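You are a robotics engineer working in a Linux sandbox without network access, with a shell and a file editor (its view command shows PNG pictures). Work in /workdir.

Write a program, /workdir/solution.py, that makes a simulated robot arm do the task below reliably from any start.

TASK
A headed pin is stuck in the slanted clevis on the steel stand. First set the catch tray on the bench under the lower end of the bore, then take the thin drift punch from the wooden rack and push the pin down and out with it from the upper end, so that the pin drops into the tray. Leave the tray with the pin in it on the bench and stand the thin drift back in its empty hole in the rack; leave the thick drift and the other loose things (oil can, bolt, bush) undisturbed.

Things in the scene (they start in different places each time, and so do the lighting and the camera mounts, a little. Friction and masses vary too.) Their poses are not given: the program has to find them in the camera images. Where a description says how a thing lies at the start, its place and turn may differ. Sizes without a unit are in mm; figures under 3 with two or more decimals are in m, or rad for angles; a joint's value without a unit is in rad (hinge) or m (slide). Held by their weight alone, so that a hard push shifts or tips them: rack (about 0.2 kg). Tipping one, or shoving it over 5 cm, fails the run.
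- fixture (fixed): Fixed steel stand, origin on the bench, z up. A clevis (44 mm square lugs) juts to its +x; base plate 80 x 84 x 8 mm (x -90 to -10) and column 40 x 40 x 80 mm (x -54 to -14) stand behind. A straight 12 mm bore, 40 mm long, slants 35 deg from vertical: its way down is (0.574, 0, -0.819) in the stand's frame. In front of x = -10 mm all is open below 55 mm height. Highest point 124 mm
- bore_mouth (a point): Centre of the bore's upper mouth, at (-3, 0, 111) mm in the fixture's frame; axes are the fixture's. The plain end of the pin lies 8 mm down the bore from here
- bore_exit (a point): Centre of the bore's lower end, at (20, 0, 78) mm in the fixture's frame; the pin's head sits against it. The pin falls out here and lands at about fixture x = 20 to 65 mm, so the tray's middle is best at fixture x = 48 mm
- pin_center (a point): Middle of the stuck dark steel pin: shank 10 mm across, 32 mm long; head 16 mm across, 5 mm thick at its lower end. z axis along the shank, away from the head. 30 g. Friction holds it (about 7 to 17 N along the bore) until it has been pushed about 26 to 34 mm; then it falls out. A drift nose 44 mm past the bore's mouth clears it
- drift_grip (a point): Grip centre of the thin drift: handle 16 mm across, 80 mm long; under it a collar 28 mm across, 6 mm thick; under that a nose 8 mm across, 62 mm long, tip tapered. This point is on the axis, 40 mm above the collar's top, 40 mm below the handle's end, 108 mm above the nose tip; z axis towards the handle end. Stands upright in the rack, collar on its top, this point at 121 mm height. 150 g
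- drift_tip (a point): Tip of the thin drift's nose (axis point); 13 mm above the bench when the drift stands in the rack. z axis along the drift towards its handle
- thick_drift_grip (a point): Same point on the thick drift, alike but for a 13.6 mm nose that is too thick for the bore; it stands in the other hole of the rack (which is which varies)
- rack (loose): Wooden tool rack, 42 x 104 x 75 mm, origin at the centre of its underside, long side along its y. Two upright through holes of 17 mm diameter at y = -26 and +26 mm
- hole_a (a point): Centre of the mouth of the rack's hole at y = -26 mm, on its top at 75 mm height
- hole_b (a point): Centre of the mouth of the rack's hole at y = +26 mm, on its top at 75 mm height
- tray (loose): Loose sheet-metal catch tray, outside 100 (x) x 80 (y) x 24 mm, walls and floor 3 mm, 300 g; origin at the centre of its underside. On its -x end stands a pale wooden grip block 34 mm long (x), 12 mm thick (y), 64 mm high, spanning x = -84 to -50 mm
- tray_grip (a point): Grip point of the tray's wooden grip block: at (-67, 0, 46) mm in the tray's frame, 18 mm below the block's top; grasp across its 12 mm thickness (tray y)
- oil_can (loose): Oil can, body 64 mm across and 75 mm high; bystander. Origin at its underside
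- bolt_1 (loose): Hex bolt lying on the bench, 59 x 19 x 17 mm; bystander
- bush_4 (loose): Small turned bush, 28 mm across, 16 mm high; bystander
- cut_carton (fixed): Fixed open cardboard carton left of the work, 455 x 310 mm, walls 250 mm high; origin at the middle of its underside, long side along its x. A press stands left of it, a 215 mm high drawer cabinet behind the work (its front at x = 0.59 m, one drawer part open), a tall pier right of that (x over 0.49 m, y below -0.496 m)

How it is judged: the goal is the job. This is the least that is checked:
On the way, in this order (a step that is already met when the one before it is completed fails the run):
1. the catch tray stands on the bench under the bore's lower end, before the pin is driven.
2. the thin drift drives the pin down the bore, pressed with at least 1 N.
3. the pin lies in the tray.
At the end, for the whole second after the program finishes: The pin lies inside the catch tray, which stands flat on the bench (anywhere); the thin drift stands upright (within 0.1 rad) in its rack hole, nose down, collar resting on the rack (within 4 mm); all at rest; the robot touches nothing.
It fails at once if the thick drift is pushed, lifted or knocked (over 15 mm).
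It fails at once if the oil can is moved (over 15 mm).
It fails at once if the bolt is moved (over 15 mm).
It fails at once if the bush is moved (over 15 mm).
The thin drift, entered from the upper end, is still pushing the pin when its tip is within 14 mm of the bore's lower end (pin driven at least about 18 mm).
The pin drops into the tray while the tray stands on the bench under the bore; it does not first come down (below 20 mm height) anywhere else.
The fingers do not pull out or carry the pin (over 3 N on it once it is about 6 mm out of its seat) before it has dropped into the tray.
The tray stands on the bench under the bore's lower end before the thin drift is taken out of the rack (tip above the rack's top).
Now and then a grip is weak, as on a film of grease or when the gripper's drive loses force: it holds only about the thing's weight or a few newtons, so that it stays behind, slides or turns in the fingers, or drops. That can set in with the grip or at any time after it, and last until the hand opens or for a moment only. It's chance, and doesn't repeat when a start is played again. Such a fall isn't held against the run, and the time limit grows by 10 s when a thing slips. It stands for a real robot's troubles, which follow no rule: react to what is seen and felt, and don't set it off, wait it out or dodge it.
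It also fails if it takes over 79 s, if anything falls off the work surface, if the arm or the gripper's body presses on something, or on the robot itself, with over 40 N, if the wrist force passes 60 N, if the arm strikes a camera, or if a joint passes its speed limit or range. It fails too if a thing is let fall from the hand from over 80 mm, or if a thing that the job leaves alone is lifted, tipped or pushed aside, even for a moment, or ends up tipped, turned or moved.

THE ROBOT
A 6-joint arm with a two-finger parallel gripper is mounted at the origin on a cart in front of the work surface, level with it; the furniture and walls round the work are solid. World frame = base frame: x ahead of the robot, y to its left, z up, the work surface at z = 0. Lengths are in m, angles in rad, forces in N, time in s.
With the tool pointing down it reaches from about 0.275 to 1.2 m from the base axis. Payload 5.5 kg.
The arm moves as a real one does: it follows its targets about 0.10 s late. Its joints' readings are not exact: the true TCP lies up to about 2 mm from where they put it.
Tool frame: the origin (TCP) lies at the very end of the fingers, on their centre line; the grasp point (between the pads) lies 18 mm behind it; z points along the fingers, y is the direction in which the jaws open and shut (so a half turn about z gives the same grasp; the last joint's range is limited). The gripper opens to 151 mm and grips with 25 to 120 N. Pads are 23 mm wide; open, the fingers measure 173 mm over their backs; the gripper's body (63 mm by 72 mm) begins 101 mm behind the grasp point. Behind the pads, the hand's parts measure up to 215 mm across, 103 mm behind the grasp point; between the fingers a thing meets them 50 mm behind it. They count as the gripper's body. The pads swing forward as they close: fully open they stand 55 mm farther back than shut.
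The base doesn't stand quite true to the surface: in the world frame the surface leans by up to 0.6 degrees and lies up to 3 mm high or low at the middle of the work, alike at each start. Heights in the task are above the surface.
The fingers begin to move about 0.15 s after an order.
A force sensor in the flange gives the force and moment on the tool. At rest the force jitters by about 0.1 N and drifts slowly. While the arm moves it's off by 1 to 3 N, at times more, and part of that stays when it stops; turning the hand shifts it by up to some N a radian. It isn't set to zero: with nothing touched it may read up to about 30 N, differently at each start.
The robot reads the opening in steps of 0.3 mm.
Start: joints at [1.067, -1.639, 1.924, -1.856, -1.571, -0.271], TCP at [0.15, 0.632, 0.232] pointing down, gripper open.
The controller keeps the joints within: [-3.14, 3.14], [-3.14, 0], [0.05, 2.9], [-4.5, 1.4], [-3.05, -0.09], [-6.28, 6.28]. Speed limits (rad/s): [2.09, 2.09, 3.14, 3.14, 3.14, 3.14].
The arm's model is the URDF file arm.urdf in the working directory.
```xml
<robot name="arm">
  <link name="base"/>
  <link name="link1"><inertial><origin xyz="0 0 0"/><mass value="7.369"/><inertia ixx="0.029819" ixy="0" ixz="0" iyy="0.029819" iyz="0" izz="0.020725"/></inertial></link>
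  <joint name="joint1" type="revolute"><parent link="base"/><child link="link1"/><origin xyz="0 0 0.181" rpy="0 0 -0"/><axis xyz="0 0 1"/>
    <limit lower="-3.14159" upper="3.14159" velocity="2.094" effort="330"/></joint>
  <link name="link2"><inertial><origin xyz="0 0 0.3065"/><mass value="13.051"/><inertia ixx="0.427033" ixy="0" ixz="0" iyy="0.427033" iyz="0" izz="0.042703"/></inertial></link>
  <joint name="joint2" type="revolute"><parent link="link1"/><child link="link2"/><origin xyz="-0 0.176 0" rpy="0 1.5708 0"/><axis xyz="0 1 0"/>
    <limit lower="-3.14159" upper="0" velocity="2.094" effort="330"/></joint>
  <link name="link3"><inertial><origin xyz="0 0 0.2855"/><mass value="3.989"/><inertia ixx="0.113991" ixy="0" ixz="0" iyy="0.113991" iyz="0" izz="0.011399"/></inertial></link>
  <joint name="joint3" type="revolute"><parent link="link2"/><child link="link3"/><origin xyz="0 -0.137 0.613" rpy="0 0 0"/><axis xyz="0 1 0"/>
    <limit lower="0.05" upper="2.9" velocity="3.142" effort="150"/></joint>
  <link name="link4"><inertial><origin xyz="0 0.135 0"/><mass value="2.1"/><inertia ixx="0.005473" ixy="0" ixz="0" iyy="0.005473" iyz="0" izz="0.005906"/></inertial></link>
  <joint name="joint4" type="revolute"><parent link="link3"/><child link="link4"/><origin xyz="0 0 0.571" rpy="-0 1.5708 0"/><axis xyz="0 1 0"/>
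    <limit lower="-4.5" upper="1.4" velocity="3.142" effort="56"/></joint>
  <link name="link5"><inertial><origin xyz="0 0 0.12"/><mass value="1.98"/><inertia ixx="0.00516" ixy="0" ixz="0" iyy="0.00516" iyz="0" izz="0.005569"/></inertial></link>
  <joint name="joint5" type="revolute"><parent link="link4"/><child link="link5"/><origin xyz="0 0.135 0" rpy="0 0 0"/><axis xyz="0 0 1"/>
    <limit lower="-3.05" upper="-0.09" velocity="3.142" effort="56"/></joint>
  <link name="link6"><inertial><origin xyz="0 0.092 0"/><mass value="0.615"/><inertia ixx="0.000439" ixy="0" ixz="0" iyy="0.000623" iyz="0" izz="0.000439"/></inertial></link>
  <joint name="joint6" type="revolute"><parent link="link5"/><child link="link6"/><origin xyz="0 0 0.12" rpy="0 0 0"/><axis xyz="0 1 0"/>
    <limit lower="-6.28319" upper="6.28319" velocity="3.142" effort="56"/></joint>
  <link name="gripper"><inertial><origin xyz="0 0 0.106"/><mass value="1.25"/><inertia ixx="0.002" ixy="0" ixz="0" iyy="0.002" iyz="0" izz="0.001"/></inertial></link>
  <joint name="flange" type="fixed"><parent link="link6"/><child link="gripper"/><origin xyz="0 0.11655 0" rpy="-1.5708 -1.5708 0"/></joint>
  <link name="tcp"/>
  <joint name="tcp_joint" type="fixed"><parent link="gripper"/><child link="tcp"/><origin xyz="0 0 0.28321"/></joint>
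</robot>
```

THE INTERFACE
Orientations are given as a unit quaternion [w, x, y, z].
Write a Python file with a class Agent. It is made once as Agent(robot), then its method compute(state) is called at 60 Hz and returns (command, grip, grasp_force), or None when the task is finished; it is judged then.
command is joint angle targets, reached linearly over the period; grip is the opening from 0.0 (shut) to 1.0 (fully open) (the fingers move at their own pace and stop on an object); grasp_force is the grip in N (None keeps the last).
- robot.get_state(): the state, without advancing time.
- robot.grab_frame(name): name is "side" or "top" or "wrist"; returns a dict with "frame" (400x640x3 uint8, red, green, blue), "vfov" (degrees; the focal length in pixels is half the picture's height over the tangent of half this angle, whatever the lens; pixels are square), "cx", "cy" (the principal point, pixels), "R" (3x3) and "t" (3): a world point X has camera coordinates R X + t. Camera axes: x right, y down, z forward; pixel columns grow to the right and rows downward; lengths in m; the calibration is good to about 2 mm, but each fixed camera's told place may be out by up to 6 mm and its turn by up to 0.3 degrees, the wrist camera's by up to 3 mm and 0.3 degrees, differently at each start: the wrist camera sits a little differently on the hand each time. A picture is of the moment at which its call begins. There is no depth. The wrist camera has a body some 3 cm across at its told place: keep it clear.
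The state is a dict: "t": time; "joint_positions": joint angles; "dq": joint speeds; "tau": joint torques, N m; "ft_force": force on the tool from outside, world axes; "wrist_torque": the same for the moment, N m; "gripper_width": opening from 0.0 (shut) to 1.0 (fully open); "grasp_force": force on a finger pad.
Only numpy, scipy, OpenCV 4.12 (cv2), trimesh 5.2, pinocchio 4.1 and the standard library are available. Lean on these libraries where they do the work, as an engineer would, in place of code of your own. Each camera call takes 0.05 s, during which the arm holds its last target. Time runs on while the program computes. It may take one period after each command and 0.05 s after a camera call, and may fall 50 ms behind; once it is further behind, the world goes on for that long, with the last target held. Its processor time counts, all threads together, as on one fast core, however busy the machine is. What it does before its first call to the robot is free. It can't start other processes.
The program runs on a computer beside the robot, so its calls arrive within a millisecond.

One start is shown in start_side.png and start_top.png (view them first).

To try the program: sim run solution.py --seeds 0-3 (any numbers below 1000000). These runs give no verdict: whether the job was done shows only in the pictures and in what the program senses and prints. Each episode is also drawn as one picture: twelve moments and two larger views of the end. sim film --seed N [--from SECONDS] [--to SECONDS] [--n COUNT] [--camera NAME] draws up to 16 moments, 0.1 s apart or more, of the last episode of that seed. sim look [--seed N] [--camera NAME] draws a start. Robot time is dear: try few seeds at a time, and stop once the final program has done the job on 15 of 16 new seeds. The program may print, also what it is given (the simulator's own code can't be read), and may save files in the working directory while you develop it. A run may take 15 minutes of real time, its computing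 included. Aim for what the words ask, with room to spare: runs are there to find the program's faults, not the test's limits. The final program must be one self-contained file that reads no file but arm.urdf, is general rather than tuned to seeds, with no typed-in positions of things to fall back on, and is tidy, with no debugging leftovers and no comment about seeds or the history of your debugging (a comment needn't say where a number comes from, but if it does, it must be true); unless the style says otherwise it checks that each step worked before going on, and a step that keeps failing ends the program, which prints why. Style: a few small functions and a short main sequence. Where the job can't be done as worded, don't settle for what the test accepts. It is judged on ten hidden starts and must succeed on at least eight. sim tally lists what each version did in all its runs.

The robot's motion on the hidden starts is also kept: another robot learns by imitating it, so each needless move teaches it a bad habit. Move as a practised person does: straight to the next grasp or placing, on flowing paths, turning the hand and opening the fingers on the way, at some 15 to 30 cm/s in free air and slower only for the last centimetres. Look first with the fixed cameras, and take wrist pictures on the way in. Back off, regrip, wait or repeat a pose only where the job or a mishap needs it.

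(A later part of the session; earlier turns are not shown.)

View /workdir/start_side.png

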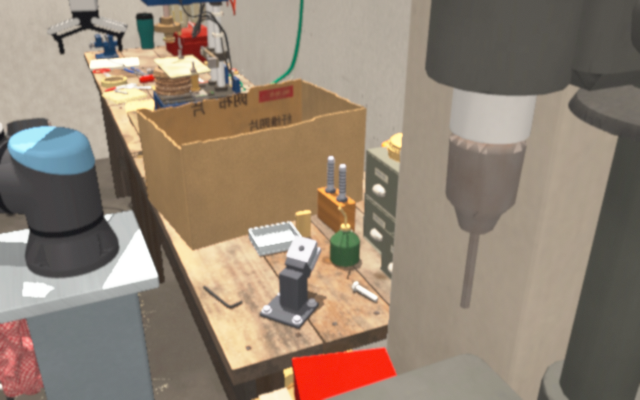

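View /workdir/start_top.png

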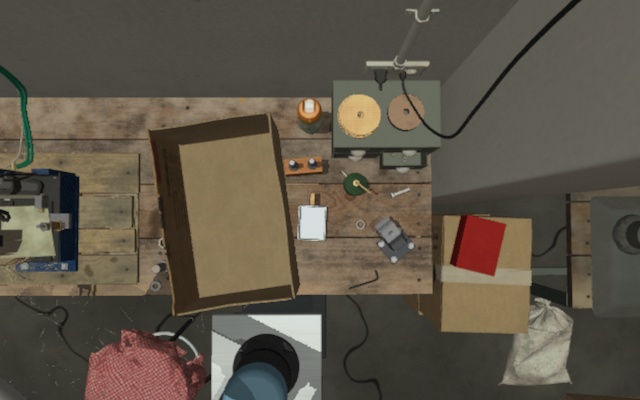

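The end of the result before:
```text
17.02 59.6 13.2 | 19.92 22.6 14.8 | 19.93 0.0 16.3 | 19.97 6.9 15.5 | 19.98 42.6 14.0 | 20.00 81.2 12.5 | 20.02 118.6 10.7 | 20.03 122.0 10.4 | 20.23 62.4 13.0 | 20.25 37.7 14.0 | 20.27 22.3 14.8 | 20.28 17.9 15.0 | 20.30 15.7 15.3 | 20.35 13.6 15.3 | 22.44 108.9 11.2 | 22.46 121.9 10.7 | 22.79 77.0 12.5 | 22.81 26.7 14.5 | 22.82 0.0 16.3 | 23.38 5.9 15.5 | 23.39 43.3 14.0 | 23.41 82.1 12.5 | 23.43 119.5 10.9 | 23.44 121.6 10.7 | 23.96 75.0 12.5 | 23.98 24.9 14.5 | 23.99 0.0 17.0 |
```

```bash
cd /workdir; python3 - <<'E'
s=open('solution.py').read()
s=s.replace('''            if self.opening == 0 and self.weak():
                self.squeeze = 120.
''','').replace("        self.opening, self.squeeze = 0., GRIP\n","        self.opening = 0.\n").replace("self.speed, self.opening, self.squeeze = 0., 1., GRIP","self.speed, self.opening = 0., 1.").replace("self.arm.opening, self.arm.squeeze","self.arm.opening, GRIP")
s=s.replace('''        """The wrist moment without that of the hand's own weight."""
        return self.state["wrist_torque"] - HAND_MOMENT * np.cross(self.pose()[:3, 2], [0, 0, -1])''','''        """The horizontal wrist moment, less that of the hand's weight: a fine sense of sideways force."""
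        return (self.state["wrist_torque"] - HAND_MOMENT * np.cross(self.pose()[:3, 2], [0, 0, -1]))[:2]''')
s=s.replace("raised(path[-1], 0.002)], 0.18, CREEP","raised(path[-1], 0.002)], 0.24, CREEP")
s=s.replace("self.in_bore(0.046)","self.in_bore(0.048)").replace("(2, 0.5, 4, 1, 1, 0), 3)","(3, 0.5, 4, 1, 3, 0), 4)")
s=s.replace('''            yield from self.arm.wait(1.5)
            dbg('dropped', self.arm.look(), [(TRAY, self.tray), (RACK, self.rack)])  # DBG
''','''            self.arm.opening = 0.2
            yield from self.arm.move([frame(0.40, -0.25, 0.3, -90 * DEG) @ DOWN])
            yield from self.arm.wait(1.5)
            dbg('dropped', self.arm.look(), [(TRAY, self.tray), (RACK, self.rack), (STAND, self.stand)])  # DBG
            dbg('dropside', View(self.arm.robot.grab_frame('side')), [(TRAY, self.tray), (RACK, self.rack), (STAND, self.stand)])  # DBG
''')
open('solution.py','w').write(s)
E
cat dev/fault.py > dev/f3.py; cat >> dev/f3.py <<'E'
_d=(0.24,0.19,0.14,0.09,0.21,0.16)[_o.getpid()%6];_ph=('drive_pin','return_drift')[_o.getpid()%2 and _d>.1]
print('drop at',_d,_ph)
FAULTS=[('drop',lambda w,t:w[1:]==[_ph,'move'] and (norm(t)<_d if _ph=='drive_pin' else norm(t)>_d-.04),24,16.5)]
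E
bash dev/go.sh 20-25 dev/f3.py > data/out3.txt; grep -E 'seed.*:|drop|log|FAULT|slip|Stop' data/out3.txt; python3 dev/t8.py dropped,dropside $(grep ' log ' data/out3.txt | awk '{print $2}')
```

View /workdir/pics/a.png

```text
seed 20: ran (20.76 s, 0.28 s of it while the program computed)
    drop at 0.21 drive_pin
    16.07 FAULT drop
    19.36 dropped
    19.36 dropside
    Stopped: dropped.
    log 2578
seed 21: ran (27.75 s, 0.28 s of it while the program computed)
    drop at 0.19 return_drift
    23.12 FAULT drop
    26.35 dropped
    26.35 dropside
    Stopped: dropped.
    log 2581
seed 22: ran (26.49 s, 0.26 s of it while the program computed)
    drop at 0.16 return_drift
    21.82 FAULT drop
    24.99 dropped
    24.99 dropside
    Stopped: dropped.
    log 2579
seed 23: ran (17.23 s, 0.25 s of it while the program computed)
    drop at 0.24 drive_pin
    13.05 FAULT drop
    15.83 dropped
    15.83 dropside
    Stopped: dropped.
    log 2580
seed 24: ran (29.25 s, 0.2 s of it while the program computed)
    drop at 0.24 drive_pin
    24.82 FAULT drop
    27.85 dropped
    27.85 dropside
    Stopped: dropped.
    log 2610
seed 25: ran (22.49 s, 0.46 s of it while the program computed)
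    drop at 0.14 drive_pin
    17.52 FAULT drop
    21.09 dropped
    21.09 dropside
    Stopped: dropped.
    log 2618
seed 20 drawn, picture: /workdir/pics/film_66_20.png
seed 21 drawn, picture: /workdir/pics/film_66_21.png
seed 22 drawn, picture: /workdir/pics/film_66_22.png
seed 23 drawn, picture: /workdir/pics/film_66_23.png
seed 24 drawn, picture: /workdir/pics/film_66_24.png
seed 25 drawn, picture: /workdir/pics/film_66_25.png
```

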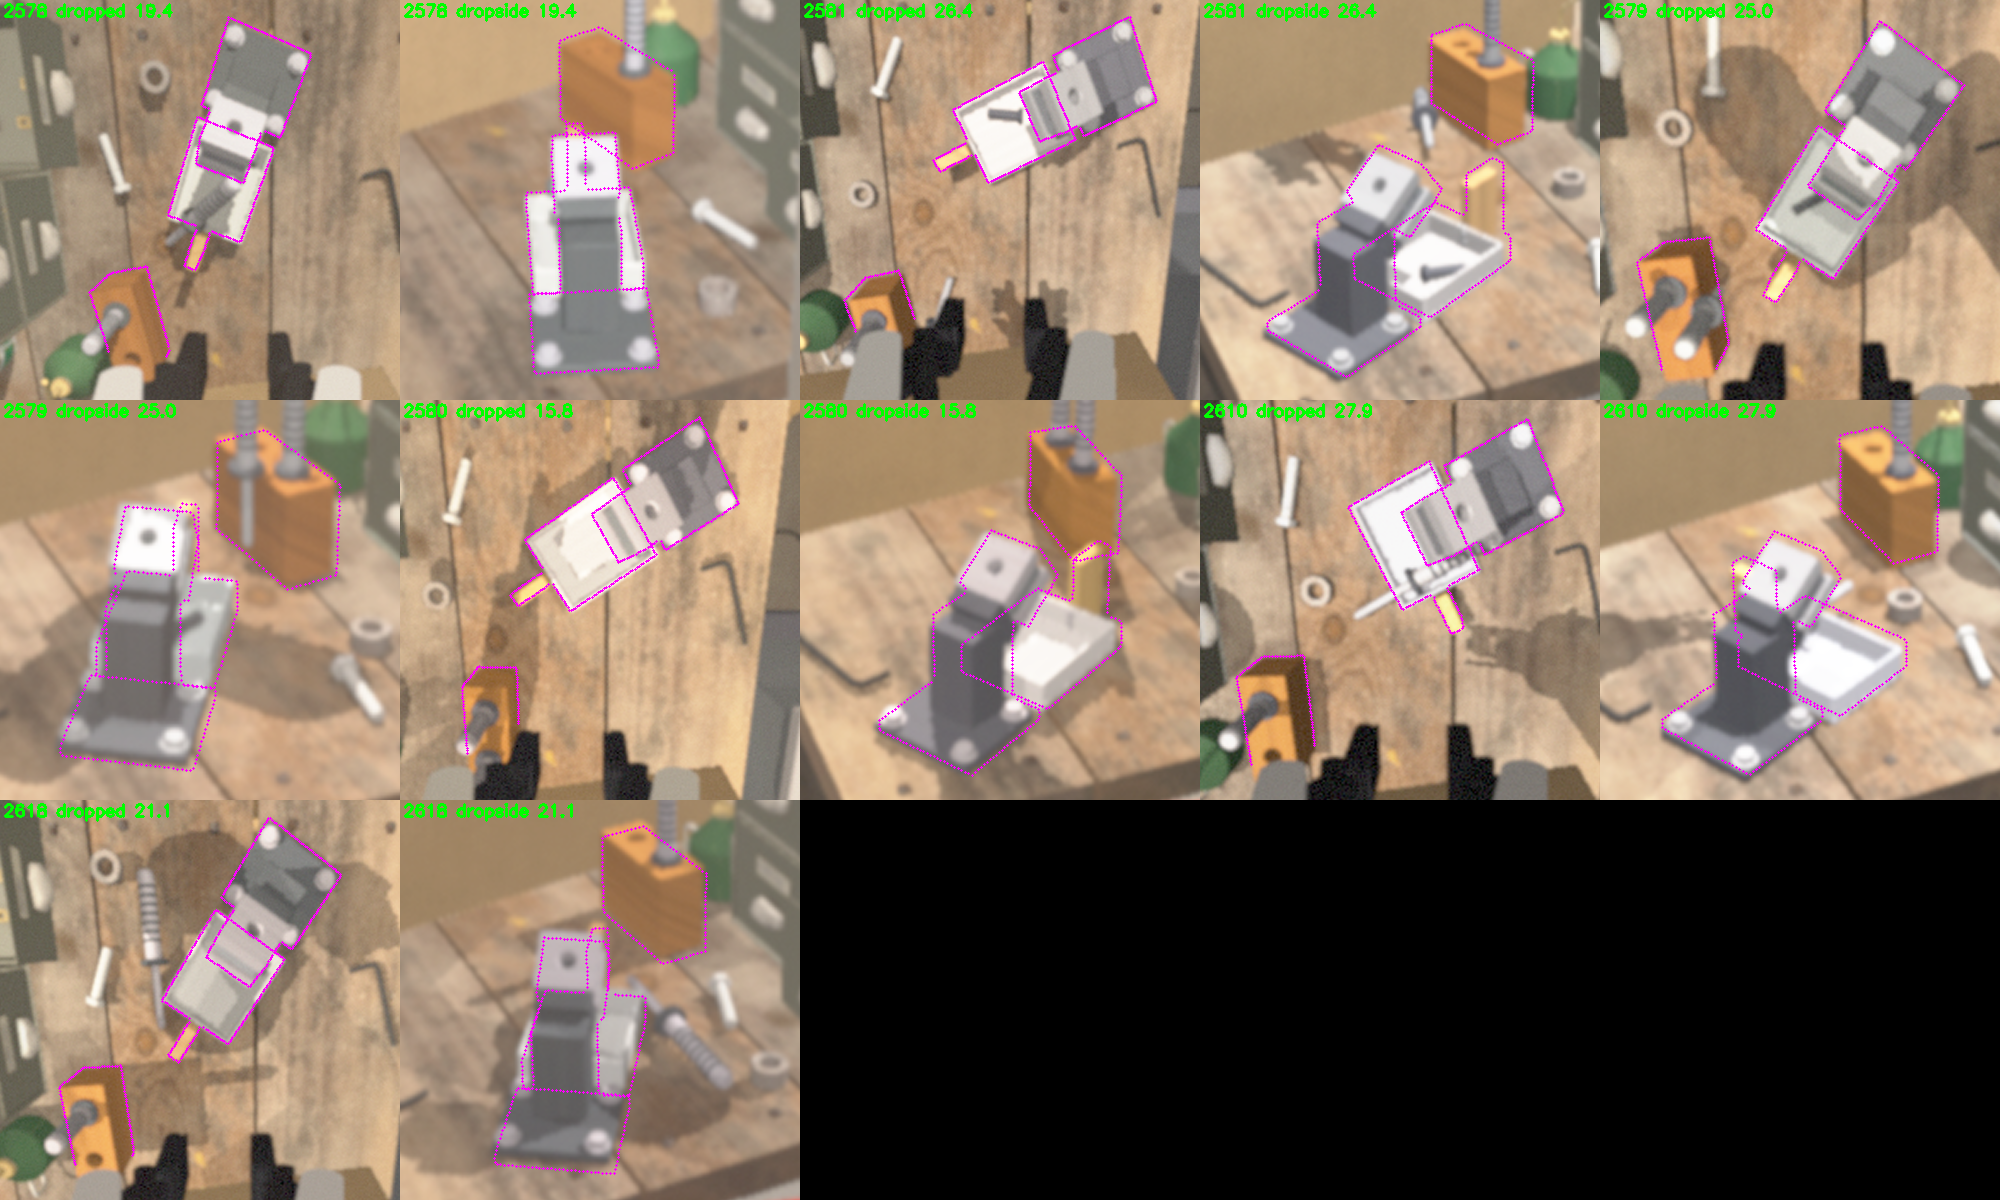

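```bash
cd /workdir; cp solution.py dev/sol_dbg.py; python3 - <<'E'
import re
s=open('solution.py').read()
s='\n'.join(l for l in s.split('\n') if not l.endswith('# DBG'))
a=s.index("# ------------------------------------------------------------------ the job")
s=s[:a]+'''# ------------------------------------------------------------------ the job

DRIFT_GRASP = frame(yaw=-90 * DEG, pitch=10 * DEG) @ DOWN @ PADS   # the hand leans away from the carton


class Job:
    """What is known of the scene, and the steps of the job."""

    def __init__(self, arm):
        self.arm = arm
        top = View(arm.robot.grab_frame("top"))
        self.rack, self.tray, self.stand = find_main_things(top)
        self.obstacles = find_obstacles(top, self.rack, self.tray, self.stand)
        self.hole, self.kind = 0, None   # the rack hole in use, and what its drift has proved to be
        self.held = inv(DRIFT_GRASP)     # the drift in the tool frame

    def run(self):
        yield from self.place_tray()
        for _ in range(3):
            with suppress(Dropped):
                yield from self.take_thin_drift()
                yield from self.enter_bore()
                break
            print("The drift fell from the fingers; looking for it in its hole.")
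        else:
            raise Failure("the drift keeps falling")
        yield from self.drive_pin()
        with suppress(Dropped):
            yield from self.leave_bore()
            yield from self.return_drift()
        yield from self.leave_rack()

    # ---- where things are

    def seat(self, hole):
        return self.rack @ SEATS[hole]

    def over_hole(self, height):
        """Hand pose that holds the drift at a height above its seat in the rack."""
        return raised(upright(self.seat(self.hole)), height) @ inv(self.held)

    def in_bore(self, depth):
        """Hand pose that holds the drift's tip at a depth in the bore."""
        return self.stand @ MOUTH @ frame(z=-TIP[2] - depth) @ inv(self.held)

    def see_tray(self, view, *guesses):
        fits = [fit(view, TRAY[:1], T, (8, 8, 0, 0, 0, 4), 10, -1, placed(TRAY[1:], T) + placed(STAND, self.stand))
                for T in guesses]
        self.tray, share = best_fit(fits)
        if share < 0.25:
            raise Failure("the wrist camera does not find the tray")

    def see_stand(self, view):
        self.stand, _ = fit(view, STAND, self.stand, (2, 2, 0, 0, 0, 1), 3, -1, placed(TRAY, self.tray))

    def see_bore(self, view):
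        drift = placed(DRIFT, view.hand @ self.held)
        mouth, share = fit(view, FACE, self.stand @ MOUTH, (3, 3, 0, 0, 0, 1), 5, 0, drift)
        if share > 0.5:
            self.stand = mouth @ inv(MOUTH)

    def see_rack(self, view, drift):
        """Refit the rack, then the collar of our drift from its expected pose; None if it is not there."""
        other = placed(DRIFT[:2], self.seat(1 - self.hole))
        self.rack, _ = fit(view, RACK, self.rack, (3, 3, 0, 0, 0, 1.5), 4, 1, other + placed(DRIFT, drift))
        T, share = fit(view, DRIFT[1:2], drift, (2, 2, 0, 0, 0, 0), 4, -1, [other[0], apply(drift, DRIFT[0])])
        return T if share > 0.5 else None

    def see_held(self, view, parts=DRIFT, tolerance=3.5 * MM):
        """Whether the drift has moved in the fingers; if so, its new pose there is taken over."""
        expected = view.hand @ self.held

        def refit(slide, turn):
            return fit(view, parts, expected @ frame(z=slide * MM, roll=turn * DEG), (0.2, 1, 5, 3, 0, 0), 3)

        def shifted(T):
            return abs(apply(inv(expected) @ T, TIP) - TIP).max() > tolerance

        T, share = refit(0, 0)
        if share < 0.75 or shifted(T):
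            T, _ = best_fit(refit(slide, turn) for slide in range(-48, 17, 8) for turn in (0, -8, 8))
        if shifted(T):
            self.held = inv(view.hand) @ T
        return shifted(T)

    def slipped(self, view):
        """Whether the grip has failed while the drift's nose is in a hole."""
        return self.see_held(view, DRIFT[:2]) or self.arm.weak()

    # ---- the tray

    def place_tray(self):
        arm = self.arm
        grasp, via, goal = plan_tray_move(self.obstacles, self.tray, self.stand)
        yield from self.approach_tray(grasp)
        for _ in range(5):
            yield from arm.descend(self.tray @ grasp)
            arrived = yield from self.carry_tray(grasp, via, goal)
            yield from arm.release(TRAY_GAP)
            left = on_bench(planar(arm.target @ inv(grasp)))
            if arrived:
                yield from arm.move([raised(arm.target, 0.09)], end=NEAR)
            view = arm.look()
            self.see_tray(view, left, self.tray)
            self.see_stand(view)
            T = inv(self.stand) @ self.tray
            if norm((T - goal)[:2, 3]) < 10 * MM and catch_margin(*planar(T)) > 6 * MM:
                return
            print("The tray slipped; taking it again.")
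            grasp, via, goal = plan_tray_move(self.obstacles, self.tray, self.stand)
            if not arrived and abs((inv(arm.target) @ self.tray @ grasp)[1, 3]) > 4 * MM:
                yield from arm.move([raised(arm.target, 0.06)], end=NEAR)
        raise Failure("the tray does not get under the bore")

    def approach_tray(self, grasp):
        """Pass over the carton, and correct the top camera's error with a wrist picture on the way down."""
        arm, before = self.arm, self.tray
        over = raised(self.tray @ grasp, 0.29)
        a, b = coordinates(arm.target), coordinates(over)
        rise = 0.9 * a + 0.1 * b + [0, 0, 0.09, 0, 0, 0]
        round_base = (a + b) / 2 + [0.08, 0, 0.05, 0, 0, 0]
        arm.opening = TRAY_GAP / FULL_GAP
        yield from arm.move([frame(*rise) @ DOWN, frame(*round_base) @ DOWN, over, raised(over, -0.16)],
                            end=NEAR, blend=0.1)
        view = arm.look()
        self.see_tray(view, before)
        shift = upright(self.tray - before)
        self.obstacles, self.rack, self.stand = apply(shift, self.obstacles), shift @ self.rack, shift @ self.stand
        self.see_stand(view)

    def carry_tray(self, grasp, via, goal):
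        """Grip the tray and set it down at its goal; returns False if a slip or a bump cut the way short."""
        arm = self.arm
        dragging, bumped = changed(arm.moment, 0.75, periods=10), arm.pressed(18)
        places = planar(self.tray), planar(self.stand @ via), planar(self.stand @ goal)
        path = [on_bench(curve(*places, u)) @ grasp for u in np.linspace(0, 1, 13)]
        lifted = [raised(T, TRAY_LIFT) for T in path] + [raised(path[-1], 2 * MM)]
        with suppress(Dropped):
            if (yield from arm.close(12)):
                yield from arm.move([raised(path[0], 5 * MM)], NEAR, end=NEAR)
                if (yield from arm.move(lifted, 0.24, CREEP, 0.012, lambda: dragging() or bumped() or arm.weak())):
                    yield from arm.move([raised(path[-1], -3 * MM)], CREEP, stop=arm.pressed(3))
                    return True
                down = raised(arm.target, path[0][2, 3] + MM - arm.target[2, 3])
                yield from arm.move([down], SLOW, stop=arm.pressed(6))
        return False

    # ---- taking the drift

    def take_thin_drift(self):
        yield from self.approach_drift()
        for _ in range(7):
            if (yield from self.grip_drift()):
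                self.kind = self.kind or (yield from self.feel_play())
                if self.kind == "thin" and (yield from self.lift_drift()):
                    return
            yield from self.arm.release(DRIFT_GAP)
            if self.kind == "thick":
                print("This drift has too little play to be the thin one; taking the other.")
                self.hole, self.kind = 1 - self.hole, None
                yield from self.approach_drift()
            else:
                print("The drift slipped at the rack; taking it again.")
        raise Failure("the thin drift cannot be told from the thick one, or cannot be held")

    def approach_drift(self):
        arm, self.held = self.arm, inv(DRIFT_GRASP)
        arm.opening = DRIFT_GAP / FULL_GAP
        clear = raised(arm.target, max(0, 0.185 - arm.target[2, 3]))
        yield from arm.move([clear, self.over_hole(0.1), self.over_hole(0.07)], end=NEAR, blend=0.04)

    def grip_drift(self):
        drift = self.see_rack(self.arm.look(), self.seat(self.hole))
        if drift is None:
            raise Failure("the drift does not stand in its hole")
        self.held = inv(DRIFT_GRASP)
        yield from self.arm.descend(upright(drift) @ DRIFT_GRASP)
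        return (yield from self.arm.close(16))

    def feel_play(self):
        """Ease the gripped drift sideways: "thin" has 4.5 mm of play, "thick" 1.7 mm; None if the grip gave way."""
        arm, grasp = self.arm, self.arm.target
        yield from arm.move([raised(grasp, 1.5 * MM)], SLOW)
        yield from arm.wait(0.15)
        touched = changed(arm.moment, 0.25)
        aside = frame(*self.rack[:3, 1] * 3.5 * MM) @ self.over_hole(1.5 * MM)
        free = yield from arm.move([aside], CREEP, stop=touched)
        if free:
            yield from arm.wait(0.15)
            view, free = arm.look(), not touched()
            drift = self.see_rack(view, view.hand @ self.held)
            if free and drift is not None and (inv(self.seat(self.hole)) @ drift)[1, 3] > 2.6 * MM:
                return "thin"
        kind = None if free or arm.weak() else "thick"
        yield from arm.move([raised(grasp, 1.5 * MM), raised(grasp, 0.3 * MM)], 0.015, blend=0)
        return kind

    def lift_drift(self):
        """Draw most of the nose out of the rack; puts the drift back unless it has come along firmly."""
        arm = self.arm
        if (yield from arm.move([self.over_hole(0.006), self.over_hole(0.04)], 0.15, NEAR, 0.005, arm.weak)):
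            if not self.slipped(arm.look()):
                return True
        yield from self.seat_drift()
        return False

    # ---- driving the pin

    def enter_bore(self):
        arm = self.arm
        yield from arm.move([self.over_hole(0.18), self.in_bore(-0.095), self.in_bore(-0.04)], end=NEAR)
        for tolerance in 3.5 * MM, MM, 0.:
            view = arm.look()
            self.see_held(view, tolerance=tolerance)
            self.see_bore(view)
            if (yield from arm.move([self.in_bore(-0.015), self.in_bore(-0.005)], NEAR, 0.012, 0.005, arm.pressed(8))):
                if (yield from arm.move([self.in_bore(0.005)], 0.012, end=0.012, stop=arm.pressed(8))):
                    return
            print("The drift missed the bore; aiming again.")
            yield from arm.move([self.in_bore(-0.035)], NEAR)
        raise Failure("the drift does not enter the bore")

    def drive_pin(self):
        arm = self.arm
        for _ in range(4):
            through = yield from arm.move([self.in_bore(0.048)], 0.025, stop=arm.pressed(30))
            view = arm.look()
            if self.slipped(view):
                through = (yield from self.regrip_in_bore()) > 0.048
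            elif not through:
                raise Failure("the pin does not yield")
            if through:
                caught = (pin_in_tray(view, self.tray, self.stand)
                          or pin_in_tray(View(arm.robot.grab_frame("top")), self.tray, self.stand))
                print("The pin lies in the tray." if caught else "The pin is out, but does not show in the tray.")
                return
        raise Failure("the drift keeps slipping against the pin")

    def regrip_in_bore(self):
        """Let the bore and the lower finger carry the drift, and grip afresh; returns the tip's depth."""
        print("The drift slipped in the bore; taking it again.")
        arm, mouth = self.arm, self.stand @ MOUTH
        yield from arm.release(24)
        yield from arm.wait(0.3)
        view = arm.look()
        drift, _ = best_fit(fit(view, DRIFT[:2], mouth @ frame(z=-TIP[2] - depth * MM), (3, 0.5, 4, 1, 3, 0), 4)
                            for depth in range(8, 63, 6))
        depth = -apply(inv(mouth) @ drift, TIP)[2]
        self.held = inv(DRIFT_GRASP)
        yield from arm.move([self.in_bore(depth)], NEAR, stop=arm.pressed(10))
        if not (yield from arm.close(16)):
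            raise Failure("the drift cannot be gripped again in the bore")
        return depth

    # ---- putting the drift back

    def leave_bore(self):
        arm = self.arm
        for _ in range(4):
            yield from arm.move([self.in_bore(0.02)], NEAR, end=NEAR)
            if not self.slipped(arm.look()):
                return
            yield from arm.move([self.in_bore(0.055)], SLOW, stop=arm.pressed(8))
            yield from self.regrip_in_bore()
        raise Failure("the drift does not come out of the bore")

    def return_drift(self):
        arm = self.arm
        yield from arm.move([self.in_bore(-0.07), self.over_hole(0.18), self.over_hole(0.11)], end=NEAR)
        for tolerance in 3.5 * MM, MM, 0.:
            view = arm.look()
            self.see_held(view, tolerance=tolerance)
            self.see_rack(view, view.hand @ self.held)
            if (yield from arm.move([self.over_hole(0.08), self.over_hole(0.068)], 0.15, SLOW, 0.005, arm.pressed(8))):
                if (yield from arm.move([self.over_hole(0.055)], SLOW, end=SLOW, stop=arm.pressed(5))):
                    return (yield from self.seat_drift())
            print("The drift missed its hole; aiming again.")
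            yield from arm.move([raised(arm.target, 0.03)], NEAR)
        raise Failure("the drift does not enter its hole")

    def seat_drift(self):
        """Lower the drift, its nose in the hole, until the collar rests on the rack."""
        arm = self.arm
        height = min(0.003, arm.target[2, 3] - self.over_hole(0)[2, 3])
        if (yield from arm.move([self.over_hole(height)], NEAR, end=CREEP, stop=arm.pressed(6))):
            yield from arm.move([self.over_hole(-0.005)], CREEP, stop=arm.pressed(3))

    def leave_rack(self):
        arm, self.held = self.arm, inv(DRIFT_GRASP)
        yield from arm.release(DRIFT_GAP)
        yield from arm.move([raised(arm.target, max(0, 0.185 - arm.target[2, 3])), self.over_hole(0.09)])
        if self.see_rack(arm.look(), self.seat(self.hole)) is None:
            raise Failure("the drift does not stand in its hole")
        print("The thin drift stands in the rack.")


class Agent:
    def __init__(self, robot):
        self.arm = Arm(robot)
        self.steps = self.work()

    def work(self):
        try:
            yield from Job(self.arm).run()
        except (Failure, Dropped) as reason:
            print(f"Stopped: {reason}.")

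    def compute(self, state):
        self.arm.state = state
        for _ in self.steps:
            return self.arm.q, self.arm.opening, GRIP
        return None
'''
s=s.replace("raise Dropped\n",'raise Dropped("the fingers have lost what they held")\n')
s=s.replace('''def greyness(''','''def best_fit(fits):
    return max(fits, key=lambda pose_and_share: pose_and_share[1])


def greyness(''')
s=s.replace('''    def wait(self''','''    def descend(self, grasp):
        """Line up over a grasp pose early on the way, and go straight down to it."""
        height = max(0, self.target[2, 3] - grasp[2, 3])
        if not (yield from self.move([raised(grasp, 0.7 * height), grasp], 0.2, blend=0.02, stop=self.pressed(10))):
            raise Failure("the hand met something on its way down to a grasp")

    def wait(self''')
s=s.replace("151 * self.state","FULL_GAP * self.state").replace("gap / 151","gap / FULL_GAP").replace("GRIP = 60.","FULL_GAP = 151                                                # mm\nGRIP = 60.")
a=s.index('        view = View(robot.grab_frame("wrist"))');b=s.index("    def forward(")
s=s[:a]+'''        view = View(robot.grab_frame("wrist"))
        self.told_mount, self.mount = view.T @ self.target, view.T @ find_open_hand(view, self.target)

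'''+s[b:]
s=s.replace('''def pin_in_tray(''','''def find_open_hand(view, hand):
    """The hand's pose as the wrist camera sees it, from the open fingers; this shows how the camera sits."""
    pad, root = box(-10.5, 10.5, 75.5, 86, -93, -56), box(-14, 14, 60, 110, -130, -90)
    roots = placed([root, root * MIRROR], hand)
    seen, share = fit(view, [pad, pad * MIRROR], hand, (2, 2, 2, 0, 0, 0.2), 6, others=roots)
    return seen if share > 0.4 else hand


def pin_in_tray(''')
s=s.replace("* [1, -1, 1]","* MIRROR").replace("MM, DEG, DT = 1e-3, np.pi / 180, 1 / 60\n","MM, DEG, DT = 1e-3, np.pi / 180, 1 / 60\nMIRROR = np.array([1, -1, 1])\n")
s=s.replace('''two drifts."""
''','''two drifts.

The top camera gives the layout; wrist pictures taken on the way in refine each pose by fitting the
thing's outline. The drifts look alike in the rack, so they are told apart by the play of the nose in
its hole. Lengths are in m unless marked; the shapes of things are written in mm.
"""
''',1)
a=s.index("def find_obstacles");b=s.index("def find_open_hand")
s=s[:a]+'''def find_can(top):
    """Pose of the oil can, with its x axis along the bright spout."""
    can = fit(top, CAN, search(top.plan(50 * MM)[2], CAN, 1, "oil can", 0.05), (4, 4, 0, 0, 0, 0), 2)[0]
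    return max((can @ frame(yaw=a) for a in np.arange(0, 360, 6) * DEG),
               key=lambda T: top.brightness(T, SPOUT) + top.brightness(T, LOOP))


def find_small_parts(top, taken):
    """Poses of the bolt and the bush: small, bright, grey things on the bench outside the cells taken."""
    warmth, light, _ = top.plan(12 * MM)
    cool = cv2.blur(warmth, (15, 15)) - warmth
    metal = np.clip(2 * cool + 0.5 * np.minimum(light - cv2.blur(light, (15, 15)), 4 * cool), 0, 1)
    free = cv2.dilate(taken, np.ones((11, 11))) == 0
    free &= (GRID[..., 0] > 0.23) & (GRID[..., 0] < 0.6) & (GRID[..., 1] > -0.48)
    for parts, turns, name in (BOLT, 360, "bolt"), (BUSH, 1, "bush"):
        T = fit(top, parts, search(metal * free, parts, turns, name, 0.03), (3, 3, 0, 0, 0, 5), 2)[0]
        free &= cv2.dilate(footprint(parts, T), np.ones((5, 5))) == 0
        yield T


def find_obstacles(top, rack, tray, stand):
    """Points on everything nearby that the tray and the hand holding it must keep clear of."""
    can = find_can(top)
    things = (RACK, rack), (TRAY, tray), (STAND, stand), (CAN, can), (CABINET, frame())
    bolt, bush = find_small_parts(top, sum(footprint(*thing) for thing in things))
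    points = np.vstack([
        *CABINET, *placed(BUSH, bush), *placed([*BOLT, fence(-20, 20, -6, 6, [8])], bolt),
        *placed([rod((32, 20), (32, 50)), SPOUT, LOOP, LOOP - [0, 0, 0.02]], can),
        apply(rack, fence(-21, 21, -52, 52, (20, 74))),
        *(apply(rack @ seat, rod((8, -10), (8, 15), (8, 40))[::4]) for seat in SEATS),
        apply(stand, fence(-90, -10, -42, 42, [8])),
        apply(stand @ MOUTH, fence(-22, 22, -22, 22, range(-40, 1, 8)))])
    return points[np.minimum(*(norm((points - T[:3, 3])[:, :2], axis=1) for T in (tray, stand))) < 0.22]


'''+s[b:]
s=s.replace("CAN = [rod((32, 0), (32, 50))]\n","CAN = [rod((32, 0), (32, 50))]\nSPOUT, LOOP = MM * np.linspace((10, 0, 100), (48, 0, 146), 8), box(-50, -36, 0, 0, 45, 45, 4)\n")
s=s.replace("\nCABINET = [","\n# The fixed cabinet's front and its open drawer, in the world frame.\nCABINET = [").replace("   # fixed furniture","")
open('solution.py','w').write(s)
E
sed -n 1,480p solution.py; awk 'length>120' solution.py | wc -l; wc -l solution.py
```

```text
"""Drive a stuck pin out of a slanted clevis into a catch tray, with the thin one of two drifts.

The top camera gives the layout; wrist pictures taken on the way in refine each pose by fitting the
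thing's outline. The drifts look alike in the rack, so they are told apart by the play of the nose in
its hole. Lengths are in m unless marked; the shapes of things are written in mm.
"""
from contextlib import suppress

import cv2
import numpy as np
import pinocchio as pin
from numpy.linalg import inv, norm
from scipy.ndimage import uniform_filter1d

cv2.setNumThreads(1)
MM, DEG, DT = 1e-3, np.pi / 180, 1 / 60
MIRROR = np.array([1, -1, 1])


class Failure(Exception):
    """A step that cannot be completed."""


class Dropped(Exception):
    """The fingers have closed on nothing during a move."""


# ------------------------------------------------------------------ geometry

def frame(x=0., y=0., z=0., yaw=0., pitch=0., roll=0.):
    T = np.eye(4)
    T[:3, :3], T[:3, 3] = pin.rpy.rpyToMatrix(roll, pitch, yaw), (x, y, z)
    return T


def apply(T, points):
    return points @ T[:3, :3].T + T[:3, 3]


def heading(T):
    return np.arctan2(T[1, 0], T[0, 0])


def planar(T):
    return np.array([*T[:2, 3], heading(T) % (2 * np.pi)])


def on_bench(place):
    return frame(place[0], place[1], BENCH_Z, place[2])


def upright(T):
    return frame(*T[:3, 3])


def placed(parts, T):
    return [apply(T, part) for part in parts]


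def raised(T, dz):
    return frame(z=dz) @ T


def box(x0, x1, y0, y1, z0, z1, step=1000):
    """Lattice of points (the corners, by default) of a box given in mm."""
    axes = [np.linspace(a, b, int((b - a) / step) + 2) for a, b in ((x0, x1), (y0, y1), (z0, z1))]
    return MM * np.stack(np.meshgrid(*axes, indexing="ij"), -1).reshape(-1, 3)


def fence(x0, x1, y0, y1, heights, step=10):
    """Points round a rectangle at several heights, given in mm."""
    sides = (x0, x0, y0, y1), (x1, x1, y0, y1), (x0, x1, y0, y0), (x0, x1, y1, y1)
    return np.unique(np.vstack([box(*side, z, z, step) for side in sides for z in heights]), axis=0)


def rod(*rings):
    """Points on a turned part, from (radius, z) pairs in mm."""
    angles = np.arange(0, 360, 18) * DEG
    return MM * np.array([(r * np.cos(a), r * np.sin(a), z) for r, z in rings for a in angles])


def hand_parts(gap):
    """Fingers, links and body in the tool frame, for a small opening in mm."""
    half = gap / 2
    side = box(-12, 12, half, half + 10, -40, 0), box(-12, 12, half, half + 18, -80, -37), \
        box(-25, 25, half + 10, half + 32, -120, -60)
    return [*side, *(part * MIRROR for part in side), box(-15, 15, -40, 40, -200, -125)]


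# Things are lists of convex parts. The drift's origin is its grip point.
MOUTH = frame(-3 * MM, 0, 111 * MM, pitch=-35 * DEG)          # on the stand; z points out of the bore
STAND = [box(-90, -10, -42, 42, 0, 8), box(-54, -14, -20, 20, 8, 88),
         apply(MOUTH, box(-22, 22, -22, 22, -40, 0))]
FACE = [box(-22, 22, -22, 22, 0, 0)]                           # in the mouth's frame
TRAY = [box(-50, 50, -40, 40, 0, 24), box(-84, -50, -6, 6, 0, 64)]
RACK = [box(-21, 21, -52, 52, 0, 75)]
SEATS = [frame(0, y * MM, 121 * MM) for y in (-26, 26)]       # the drifts in the rack
DRIFT = [rod((8, -40), (8, 35), (5.5, 39.5)), rod((14, -46), (14, -40)), rod((2.5, -108), (4, -103), (4, -46))]
TIP = np.array([0, 0, -108 * MM])
BOLT = [box(-30, 30, -6, 6, 2, 14), box(-30, -21, -9, 9, 0, 17)]
BUSH = [rod((14, 0), (14, 16))]
CAN = [rod((32, 0), (32, 50))]
SPOUT, LOOP = MM * np.linspace((10, 0, 100), (48, 0, 146), 8), box(-50, -36, 0, 0, 45, 45, 4)
# The fixed cabinet's front and its open drawer, in the world frame.
CABINET = [fence(582, 600, -470, -190, (20, 130), 20), fence(540, 582, -470, -330, (20, 100), 20)]
DOWN = frame(roll=np.pi)
PADS = frame(z=18 * MM)                                       # from the grasp point to the TCP
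BENCH_Z = -3.0 * MM                                           # measured height of the bench in the base frame


# ------------------------------------------------------------------ vision

class View:
    """A picture and its camera."""

    def __init__(self, shot):
        self.rgb = shot["frame"].astype(np.float32) + 5
        self.focal = len(self.rgb) / 2 / np.tan(shot["vfov"] * DEG / 2)
        self.centre = np.array([shot["cx"], shot["cy"]])
        self.T = np.vstack([np.c_[shot["R"], shot["t"]], [0, 0, 0, 1]])
        self.hidden = []

    def project(self, points):
        p = apply(self.T, points)
        return self.focal * p[..., :2] / np.maximum(p[..., 2:], 0.01) + self.centre

    def colours(self, uv):
        return cv2.remap(self.rgb, uv.astype(np.float32), None, cv2.INTER_LINEAR, borderMode=cv2.BORDER_REPLICATE)

    def sample(self, points):
        """Warmth, brightness and greenness at world points, in logs so that shadows change brightness only."""
        r, g, b = cv2.split(self.colours(self.project(points)))
        return np.log(r / b), np.log(r + g + b), np.log(g / r)

    def brightness(self, T, points):
        return self.sample(apply(T, points)[None])[1].mean()

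    def plan(self, height):
        """The work area's GRID seen at a height above the bench."""
        return self.sample(GRID + [0, 0, height])


CELL = 2.5 * MM
GRID = np.stack(np.meshgrid(np.arange(0.15, 0.72, CELL), np.arange(-0.54, 0.03, CELL), [BENCH_Z],
                            indexing="ij"), -1)[:, :, 0]


def footprint(parts, T, corner=GRID[0, 0], shape=GRID.shape[:2]):
    mask = np.zeros(shape, np.float32)
    for part in parts:
        cells = (apply(T, part) - corner)[:, 1::-1] / CELL
        cv2.fillConvexPoly(mask, cv2.convexHull(np.int32(cells * 16)), 1, shift=4)
    return mask


def search(image, parts, turns, name, least=0.2):
    """Pose on the bench at which a thing's footprint stands out most in an image on the GRID."""
    low, high = np.vstack(parts).min(0), np.vstack(parts).max(0)
    n = int(norm((high - low)[:2]) / 2 / CELL) + 4
    best, pose = least, None
    for yaw in np.arange(0, turns, 10) * DEG:
        T = frame(yaw=yaw) @ frame(*-(low + high)[:2] / 2)
        inside = footprint(parts, T, -n * CELL, (2 * n + 1,) * 2)
        around = cv2.dilate(inside, np.ones((7, 7))) - inside
        match = cv2.matchTemplate(image, inside / inside.sum() - around / around.sum(), cv2.TM_CCORR)
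        _, score, _, (j, i) = cv2.minMaxLoc(match)
        if score > best:
            best, pose = score, frame(*GRID[i + n, j + n]) @ T
    if pose is None:
        raise Failure(f"the {name} is not to be seen")
    return pose


def covers(corners, uv):
    """Which pixels lie in the convex hull of the corners, or within a pixel of it."""
    hull = cv2.convexHull(corners.astype(np.float32))[:, 0]
    side = np.roll(hull, -1, 0) - hull
    out = side[:, ::-1] * [1, -1] / (norm(side, axis=1)[:, None] + 1e-9)
    return (uv @ out.T - (hull * out).sum(1)).max(1) < 1


def outline(view, parts, T, others=()):
    """Points on a thing's visible silhouette, in its own frame, and their outward image normals."""
    shapes = [view.project(apply(T, part)) for part in parts]
    screens = shapes + [view.project(part) for part in (*others, *view.hidden)]
    points, normals = [], []
    for part, shape in zip(parts, shapes):
        ring = cv2.convexHull(shape.astype(np.float32), returnPoints=False)[:, 0]
        ring = np.append(ring, ring[0])
        sides = np.diff(shape[ring], axis=0)
        arc = np.append(0, np.cumsum(norm(sides, axis=1)))
        along = np.arange(1, arc[-1], max(1.5, arc[-1] / 150))
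        k = np.searchsorted(arc, along) - 1
        length = np.diff(arc)[k, None]
        p = part[ring[k]] + (part[ring[k + 1]] - part[ring[k]]) * (along - arc[k])[:, None] / length
        uv = view.project(apply(T, p))
        free = ((uv > 4) & (uv < np.array(view.rgb.shape[1::-1]) - 5)).all(1)
        for screen in screens:
            if screen is not shape:
                free &= ~covers(screen, uv)
        points.append(p[free])
        normals.append((sides[k, ::-1] * [1, -1] / length)[free])
    return np.vstack(points), np.vstack(normals)


def edge_offsets(view, uv, normals, reach, warmer):
    """Distance along each normal to the best edge within reach, and how distinct it is (0 to 1)."""
    steps = np.arange(-np.ceil(reach) - 1, np.ceil(reach) + 1.1, 0.5)
    rgb = view.colours(uv[:, None] + normals[:, None] * steps[:, None])
    level = rgb.mean(1, keepdims=True) if reach < 2 else (rgb[:, :-4] + rgb[:, 4:]) / 2
    step = (rgb[:, :-4] - rgb[:, 4:]) / level
    warmth, light = step[..., 0] - step[..., 2], step.mean(2)
    edge = np.maximum(warmer * warmth, 0) if warmer else np.hypot(2 * warmth, light)
    steps = steps[2:-2]
    peak = steps[np.argmax(edge * np.exp(-0.3 * (steps / reach) ** 2), 1)]
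    weight = edge ** 4 * (abs(steps - peak[:, None]) <= 1) + 1e-12
    return weight @ steps / weight.sum(1), np.clip(edge.max(1) / 0.15 - 0.3, 0, 1)


def fit(view, parts, start, spread, reach, warmer=0, others=()):
    """Slide a thing's outline onto the picture's edges; returns its pose and the share of edges met.

    spread: prior deviation of the pose about its own axes (mm, degrees); reach: search range in pixels;
    warmer: +1 or -1 for a thing warmer or cooler in colour than its background, 0 to take any edge.
    """
    scale = np.array(spread) * np.repeat([MM, DEG], 3)
    x, T = np.zeros(6), start
    for r in np.geomspace(reach, 1.5, 4):
        points, normals = outline(view, parts, T, others)
        if len(points) < 8:
            return start, 0.
        uv = view.project(apply(T, points))
        gap, strength = edge_offsets(view, uv, normals, r, warmer)
        J = np.stack([((view.project(apply(T @ pin.exp6(d / 1000).homogeneous, points)) - uv)
                       * normals).sum(1) * 1000 for d in np.diag(scale)], 1)
        dx = np.zeros(6)
        for tolerance in np.geomspace(r, r / 3, 5):
            w = strength / (1 + ((gap - J @ dx) / tolerance) ** 2) ** 2
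            dx = np.linalg.solve(J.T * w @ J + np.eye(6), J.T * w @ gap - x)
        x += dx
        T = start @ pin.exp6(x * scale).homogeneous
    return T, np.mean(strength * (abs(gap - J @ dx) < 1.2))


def best_fit(fits):
    return max(fits, key=lambda pose_and_share: pose_and_share[1])


def greyness(view, height):
    """0 on the wooden bench, 1 on bare metal."""
    warmth = view.plan(height)[0]
    return np.clip((np.median(warmth[60:160, 60:170]) - warmth) / 0.2 - 0.7, 0, 1)


def find_main_things(top):
    """Poses of the rack, the tray and the stand in the top picture."""
    flat = (6, 6, 0, 0, 0, 8)
    warmth = top.plan(75 * MM)[0]
    rack = search(np.clip((warmth - np.median(warmth)) / 0.3 - 0.7, 0, 1), RACK, 180, "rack")
    rack = fit(top, RACK, rack @ frame(yaw=np.pi * (rack[0, 0] < 0)), flat, 3, 1)[0]
    white = greyness(top, 24 * MM) * np.exp(top.plan(24 * MM)[1]) / 765
    tray = fit(top, TRAY[:1], search(white, TRAY[:1], 180, "tray"), flat, 3, -1)[0]
    tray = max(tray, tray @ frame(yaw=np.pi), key=lambda T: top.brightness(T, box(-80, -58, 0, 0, 64, 64, 4)))
    stand = search(greyness(top, 50 * MM) * (1 - footprint(TRAY, tray)), STAND, 360, "stand")
    return rack, tray, fit(top, STAND, stand, flat, 5, -1)[0]


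def find_can(top):
    """Pose of the oil can, with its x axis along the bright spout."""
    can = fit(top, CAN, search(top.plan(50 * MM)[2], CAN, 1, "oil can", 0.05), (4, 4, 0, 0, 0, 0), 2)[0]
    return max((can @ frame(yaw=a) for a in np.arange(0, 360, 6) * DEG),
               key=lambda T: top.brightness(T, SPOUT) + top.brightness(T, LOOP))


def find_small_parts(top, taken):
    """Poses of the bolt and the bush: small, bright, grey things on the bench outside the cells taken."""
    warmth, light, _ = top.plan(12 * MM)
    cool = cv2.blur(warmth, (15, 15)) - warmth
    metal = np.clip(2 * cool + 0.5 * np.minimum(light - cv2.blur(light, (15, 15)), 4 * cool), 0, 1)
    free = cv2.dilate(taken, np.ones((11, 11))) == 0
    free &= (GRID[..., 0] > 0.23) & (GRID[..., 0] < 0.6) & (GRID[..., 1] > -0.48)
    for parts, turns, name in (BOLT, 360, "bolt"), (BUSH, 1, "bush"):
        T = fit(top, parts, search(metal * free, parts, turns, name, 0.03), (3, 3, 0, 0, 0, 5), 2)[0]
        free &= cv2.dilate(footprint(parts, T), np.ones((5, 5))) == 0
        yield T


def find_obstacles(top, rack, tray, stand):
    """Points on everything nearby that the tray and the hand holding it must keep clear of."""
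    can = find_can(top)
    things = (RACK, rack), (TRAY, tray), (STAND, stand), (CAN, can), (CABINET, frame())
    bolt, bush = find_small_parts(top, sum(footprint(*thing) for thing in things))
    points = np.vstack([
        *CABINET, *placed(BUSH, bush), *placed([*BOLT, fence(-20, 20, -6, 6, [8])], bolt),
        *placed([rod((32, 20), (32, 50)), SPOUT, LOOP, LOOP - [0, 0, 0.02]], can),
        apply(rack, fence(-21, 21, -52, 52, (20, 74))),
        *(apply(rack @ seat, rod((8, -10), (8, 15), (8, 40))[::4]) for seat in SEATS),
        apply(stand, fence(-90, -10, -42, 42, [8])),
        apply(stand @ MOUTH, fence(-22, 22, -22, 22, range(-40, 1, 8)))])
    return points[np.minimum(*(norm((points - T[:3, 3])[:, :2], axis=1) for T in (tray, stand))) < 0.22]


def find_open_hand(view, hand):
    """The hand's pose as the wrist camera sees it, from the open fingers; this shows how the camera sits."""
    pad, root = box(-10.5, 10.5, 75.5, 86, -93, -56), box(-14, 14, 60, 110, -130, -90)
    roots = placed([root, root * MIRROR], hand)
    seen, share = fit(view, [pad, pad * MIRROR], hand, (2, 2, 2, 0, 0, 0.2), 6, others=roots)
    return seen if share > 0.4 else hand


def pin_in_tray(view, tray, stand):
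    """Whether a narrow dark thing shows on the part of the tray's floor that the stand does not hide."""
    floor = apply(tray, box(-44, 44, -34, 34, 8, 8, 2)[::2]).reshape(46, 36, 3)
    light = view.sample(floor)[1]
    hidden = np.any([covers(view.project(apply(stand, part)), view.project(floor).reshape(-1, 2)) for part in STAND], 0)
    hidden = cv2.dilate(np.uint8(hidden.reshape(light.shape)), np.ones((5, 5))) > 0
    dark = cv2.morphologyEx(np.where(hidden, 0, light), cv2.MORPH_BLACKHAT, np.ones((11, 11)))
    return np.sum(dark[~hidden] > 0.35) > 40


# ------------------------------------------------------------------ planning the tray's move

TRAY_GAP, DRIFT_GAP = 24, 28                                  # openings before a grasp, mm
TRAY_LIFT = 13 * MM


def clearance(points, places, boxes):
    """Least distance from the points to boxes (corners, frame) that ride on a tray at places (x, y, yaw)."""
    flat = (points[:, 0] + 1j * points[:, 1] - places[..., :1] - 1j * places[..., 1:2]) * np.exp(-1j * places[..., 2:])
    local = np.float32(flat.real), np.float32(flat.imag), np.float32(points[:, 2] - BENCH_Z)
    least = np.inf
    for corners, T in boxes:
        rows = np.float32(inv(T @ frame(*corners.mean(0))))
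        out = [abs(r[0] * local[0] + r[1] * local[1] + r[2] * local[2] + r[3]) - np.float32(size / 2)
               for r, size in zip(rows, np.ptp(corners, axis=0))]
        least = np.minimum(least, np.maximum(np.maximum(out[0], out[1]), out[2]).min(-1))
    return least


def shortfall(gap, wanted):
    return (np.maximum(wanted - gap, 0) / MM) ** 2


def catch_margin(x, y, yaw):
    """How far inside the walls the pin's landing strip lies, for a tray so placed in the stand's frame."""
    ends = [(end * MM - x - 1j * y) * np.exp(-1j * yaw) for end in (20, 65)]
    return np.min([np.minimum(47 * MM - abs(p.real), 37 * MM - abs(p.imag)) for p in ends], 0)


def tray_solids(grasp, gap):
    """Boxes for the tray, tall enough to cover its lift, and for the hand on it."""
    tray = [(np.vstack([part - [0, 0, 0.03], part + [0, 0, TRAY_LIFT]]), frame()) for part in TRAY]
    return tray + [(np.vstack([part, part * MIRROR]), grasp) for part in hand_parts(gap)[:3]]


def tray_goals(points, start, stand, boxes):
    """The cheapest few free places under the bore, each with a different turn, and their costs."""
    x, y, turn = np.meshgrid(np.arange(36, 57, 2) * MM, np.arange(-24, 25, 6) * MM, np.arange(-105, 106, 15) * DEG)
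    x, y, turn = (a.reshape(-1, a.shape[-1]) for a in (x, y, turn))
    goals = apply(stand, np.stack([x, y, 0 * x], -1))
    goals[..., 2] = heading(stand) + np.pi + turn
    gap, catch = clearance(points, goals, boxes), catch_margin(x, y, turn)
    cost = (shortfall(gap, 9 * MM) + shortfall(catch, 18 * MM) / 4 + (np.hypot(x - 48 * MM, y) / (5 * MM)) ** 2
            + 2 * abs(turn) + 2 * abs(goals[..., 2] - start[2]))
    cost[(gap < MM) | (catch < 6 * MM)] = np.inf
    best = sorted(zip(cost.argmin(0), range(cost.shape[1])), key=lambda k: cost[k])[:5]
    return [(goals[k], cost[k]) for k in best if np.isfinite(cost[k])]


def curve(start, via, goal, u):
    return (1 - u) ** 2 * start + 2 * u * (1 - u) * via + u ** 2 * goal


def plan_tray_move(points, tray, stand):
    """The grasp, in the tray's frame; the control point and the end of its curved path, in the stand's frame."""
    start = planar(tray)
    grasps = [frame(-68 * MM, 0, z * MM, pitch=lean * DEG) @ DOWN @ PADS
              for lean in (0, -10, 10, -20, 20, -30) for z in (48, 56)]
    grasp = min(grasps, key=lambda g: shortfall(clearance(points, start, tray_solids(g, TRAY_GAP)[2:]), 7 * MM))
    carried = tray_solids(grasp, 12)
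    wanted = min(clearance(points, start, carried), 9 * MM)
    bends = np.array([(a * MM, b * MM, c) for a in range(-80, 81, 40) for b in range(-80, 81, 40) for c in (0, -0.6, 0.6)])
    best, choice = np.inf, None
    for goal, cost in tray_goals(points, start, stand, tray_solids(grasp, TRAY_GAP)):
        if cost < best:
            vias = (start + goal) / 2 + bends
            gap = clearance(points, curve(start, vias, goal, np.linspace(0, 1, 18)[1:-1, None, None]), carried).min(0)
            total = cost + shortfall(gap, wanted) + norm(bends * [50, 50, 3], axis=1)
            total[gap < min(wanted - MM, MM)] = np.inf
            if total.min() < best:
                best, choice = total.min(), (vias[total.argmin()], goal)
    if choice is None:
        raise Failure("the tray cannot be set under the bore without shifting a thing that must be left alone")
    return grasp, *(inv(stand) @ on_bench(place) for place in choice)


# ------------------------------------------------------------------ the arm

FAST, NEAR, SLOW, CREEP = 0.29, 0.10, 0.03, 0.007                         # speeds, m/s
ACCELERATION = 0.7
FULL_GAP = 151                                                # mm
GRIP = 60.                                                    # N
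HAND_MOMENT = 3.2                                             # N m, measured with the hand tilted
LEVER = np.repeat([1, 0.18], 3)                               # path length per m and per rad


def coordinates(T):
    """x, y, z, yaw, pitch, roll of a hand pose; the yaw runs clockwise from the start pose."""
    roll, pitch, yaw = pin.rpy.matrixToRpy((T @ DOWN)[:3, :3].copy())
    return np.array([*T[:3, 3], (yaw - 85 * DEG) % (2 * np.pi) - 275 * DEG, pitch, roll])


def changed(reading, limit, periods=1):
    """A test, called once a period, for a reading staying more than the limit from its present value."""
    rest, changes = reading(), [0.] * periods

    def test():
        changes.append(norm(reading() - rest))
        return min(changes[-periods:]) > limit
    return test


class Arm:
    """Motion, gripper and wrist camera. The generator methods yield once per control period."""

    def __init__(self, robot):
        self.model = pin.buildModelFromUrdf("arm.urdf")
        self.data, self.tcp = self.model.createData(), self.model.getFrameId("tcp")
        self.robot, self.state = robot, robot.get_state()
        self.q = np.array(self.state["joint_positions"])
        self.target = self.pose()
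        self.speed, self.opening = 0., 1.
        view = View(robot.grab_frame("wrist"))
        self.told_mount, self.mount = view.T @ self.target, view.T @ find_open_hand(view, self.target)

    def forward(self, q):
        pin.framesForwardKinematics(self.model, self.data, q)
        return self.data.oMf[self.tcp].homogeneous

    def pose(self):
        return self.forward(np.array(self.state["joint_positions"]))

    def gap(self):
        return FULL_GAP * self.state["gripper_width"]

    def aim(self, T):
        self.target = T
        for _ in range(3):
            error = pin.log6(inv(self.forward(self.q)) @ T).vector
            self.q = self.q + np.linalg.solve(pin.computeFrameJacobian(self.model, self.data, self.q, self.tcp), error)

    def move(self, poses, speed=FAST, end=0., blend=0.05, stop=None):
        """Flow through hand poses with rounded corners; returns False if stop() cut the move short."""
        knots = np.array([coordinates(T) for T in (self.target, *poses)])
        lengths = np.append(0, np.cumsum(norm(np.diff(knots, axis=0) * LEVER, axis=1) + 1e-9))
        total = lengths[-1]
        arc = np.linspace(0, total, 400)
        n = min(int(400 * blend / total), 200)
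        path = np.array([np.interp(arc, lengths, k) for k in knots.T])
        path = uniform_filter1d(np.pad(path, ((0, 0), (n, n)), "reflect", reflect_type="odd"), 2 * n + 1)[:, n:n + 400]
        s = 0.
        while s < total:
            if self.opening == 0 and self.gap() < 4:
                self.speed = 0.
                raise Dropped("the fingers have lost what they held")
            if stop and stop():
                self.aim(self.pose())
                self.speed = 0.
                return False
            self.speed = min(max(speed, self.speed - ACCELERATION * DT), self.speed + ACCELERATION * DT,
                             np.sqrt(end ** 2 + 1.6 * ACCELERATION * (total - s)))
            s += max(self.speed, 0.002) * DT
            self.aim(frame(*(np.interp(s, arc, c) for c in path)) @ DOWN)
            yield
        self.speed = min(self.speed, end)
        return True

    def force(self):
        return np.array(self.state["ft_force"])

1
838 solution.py
```

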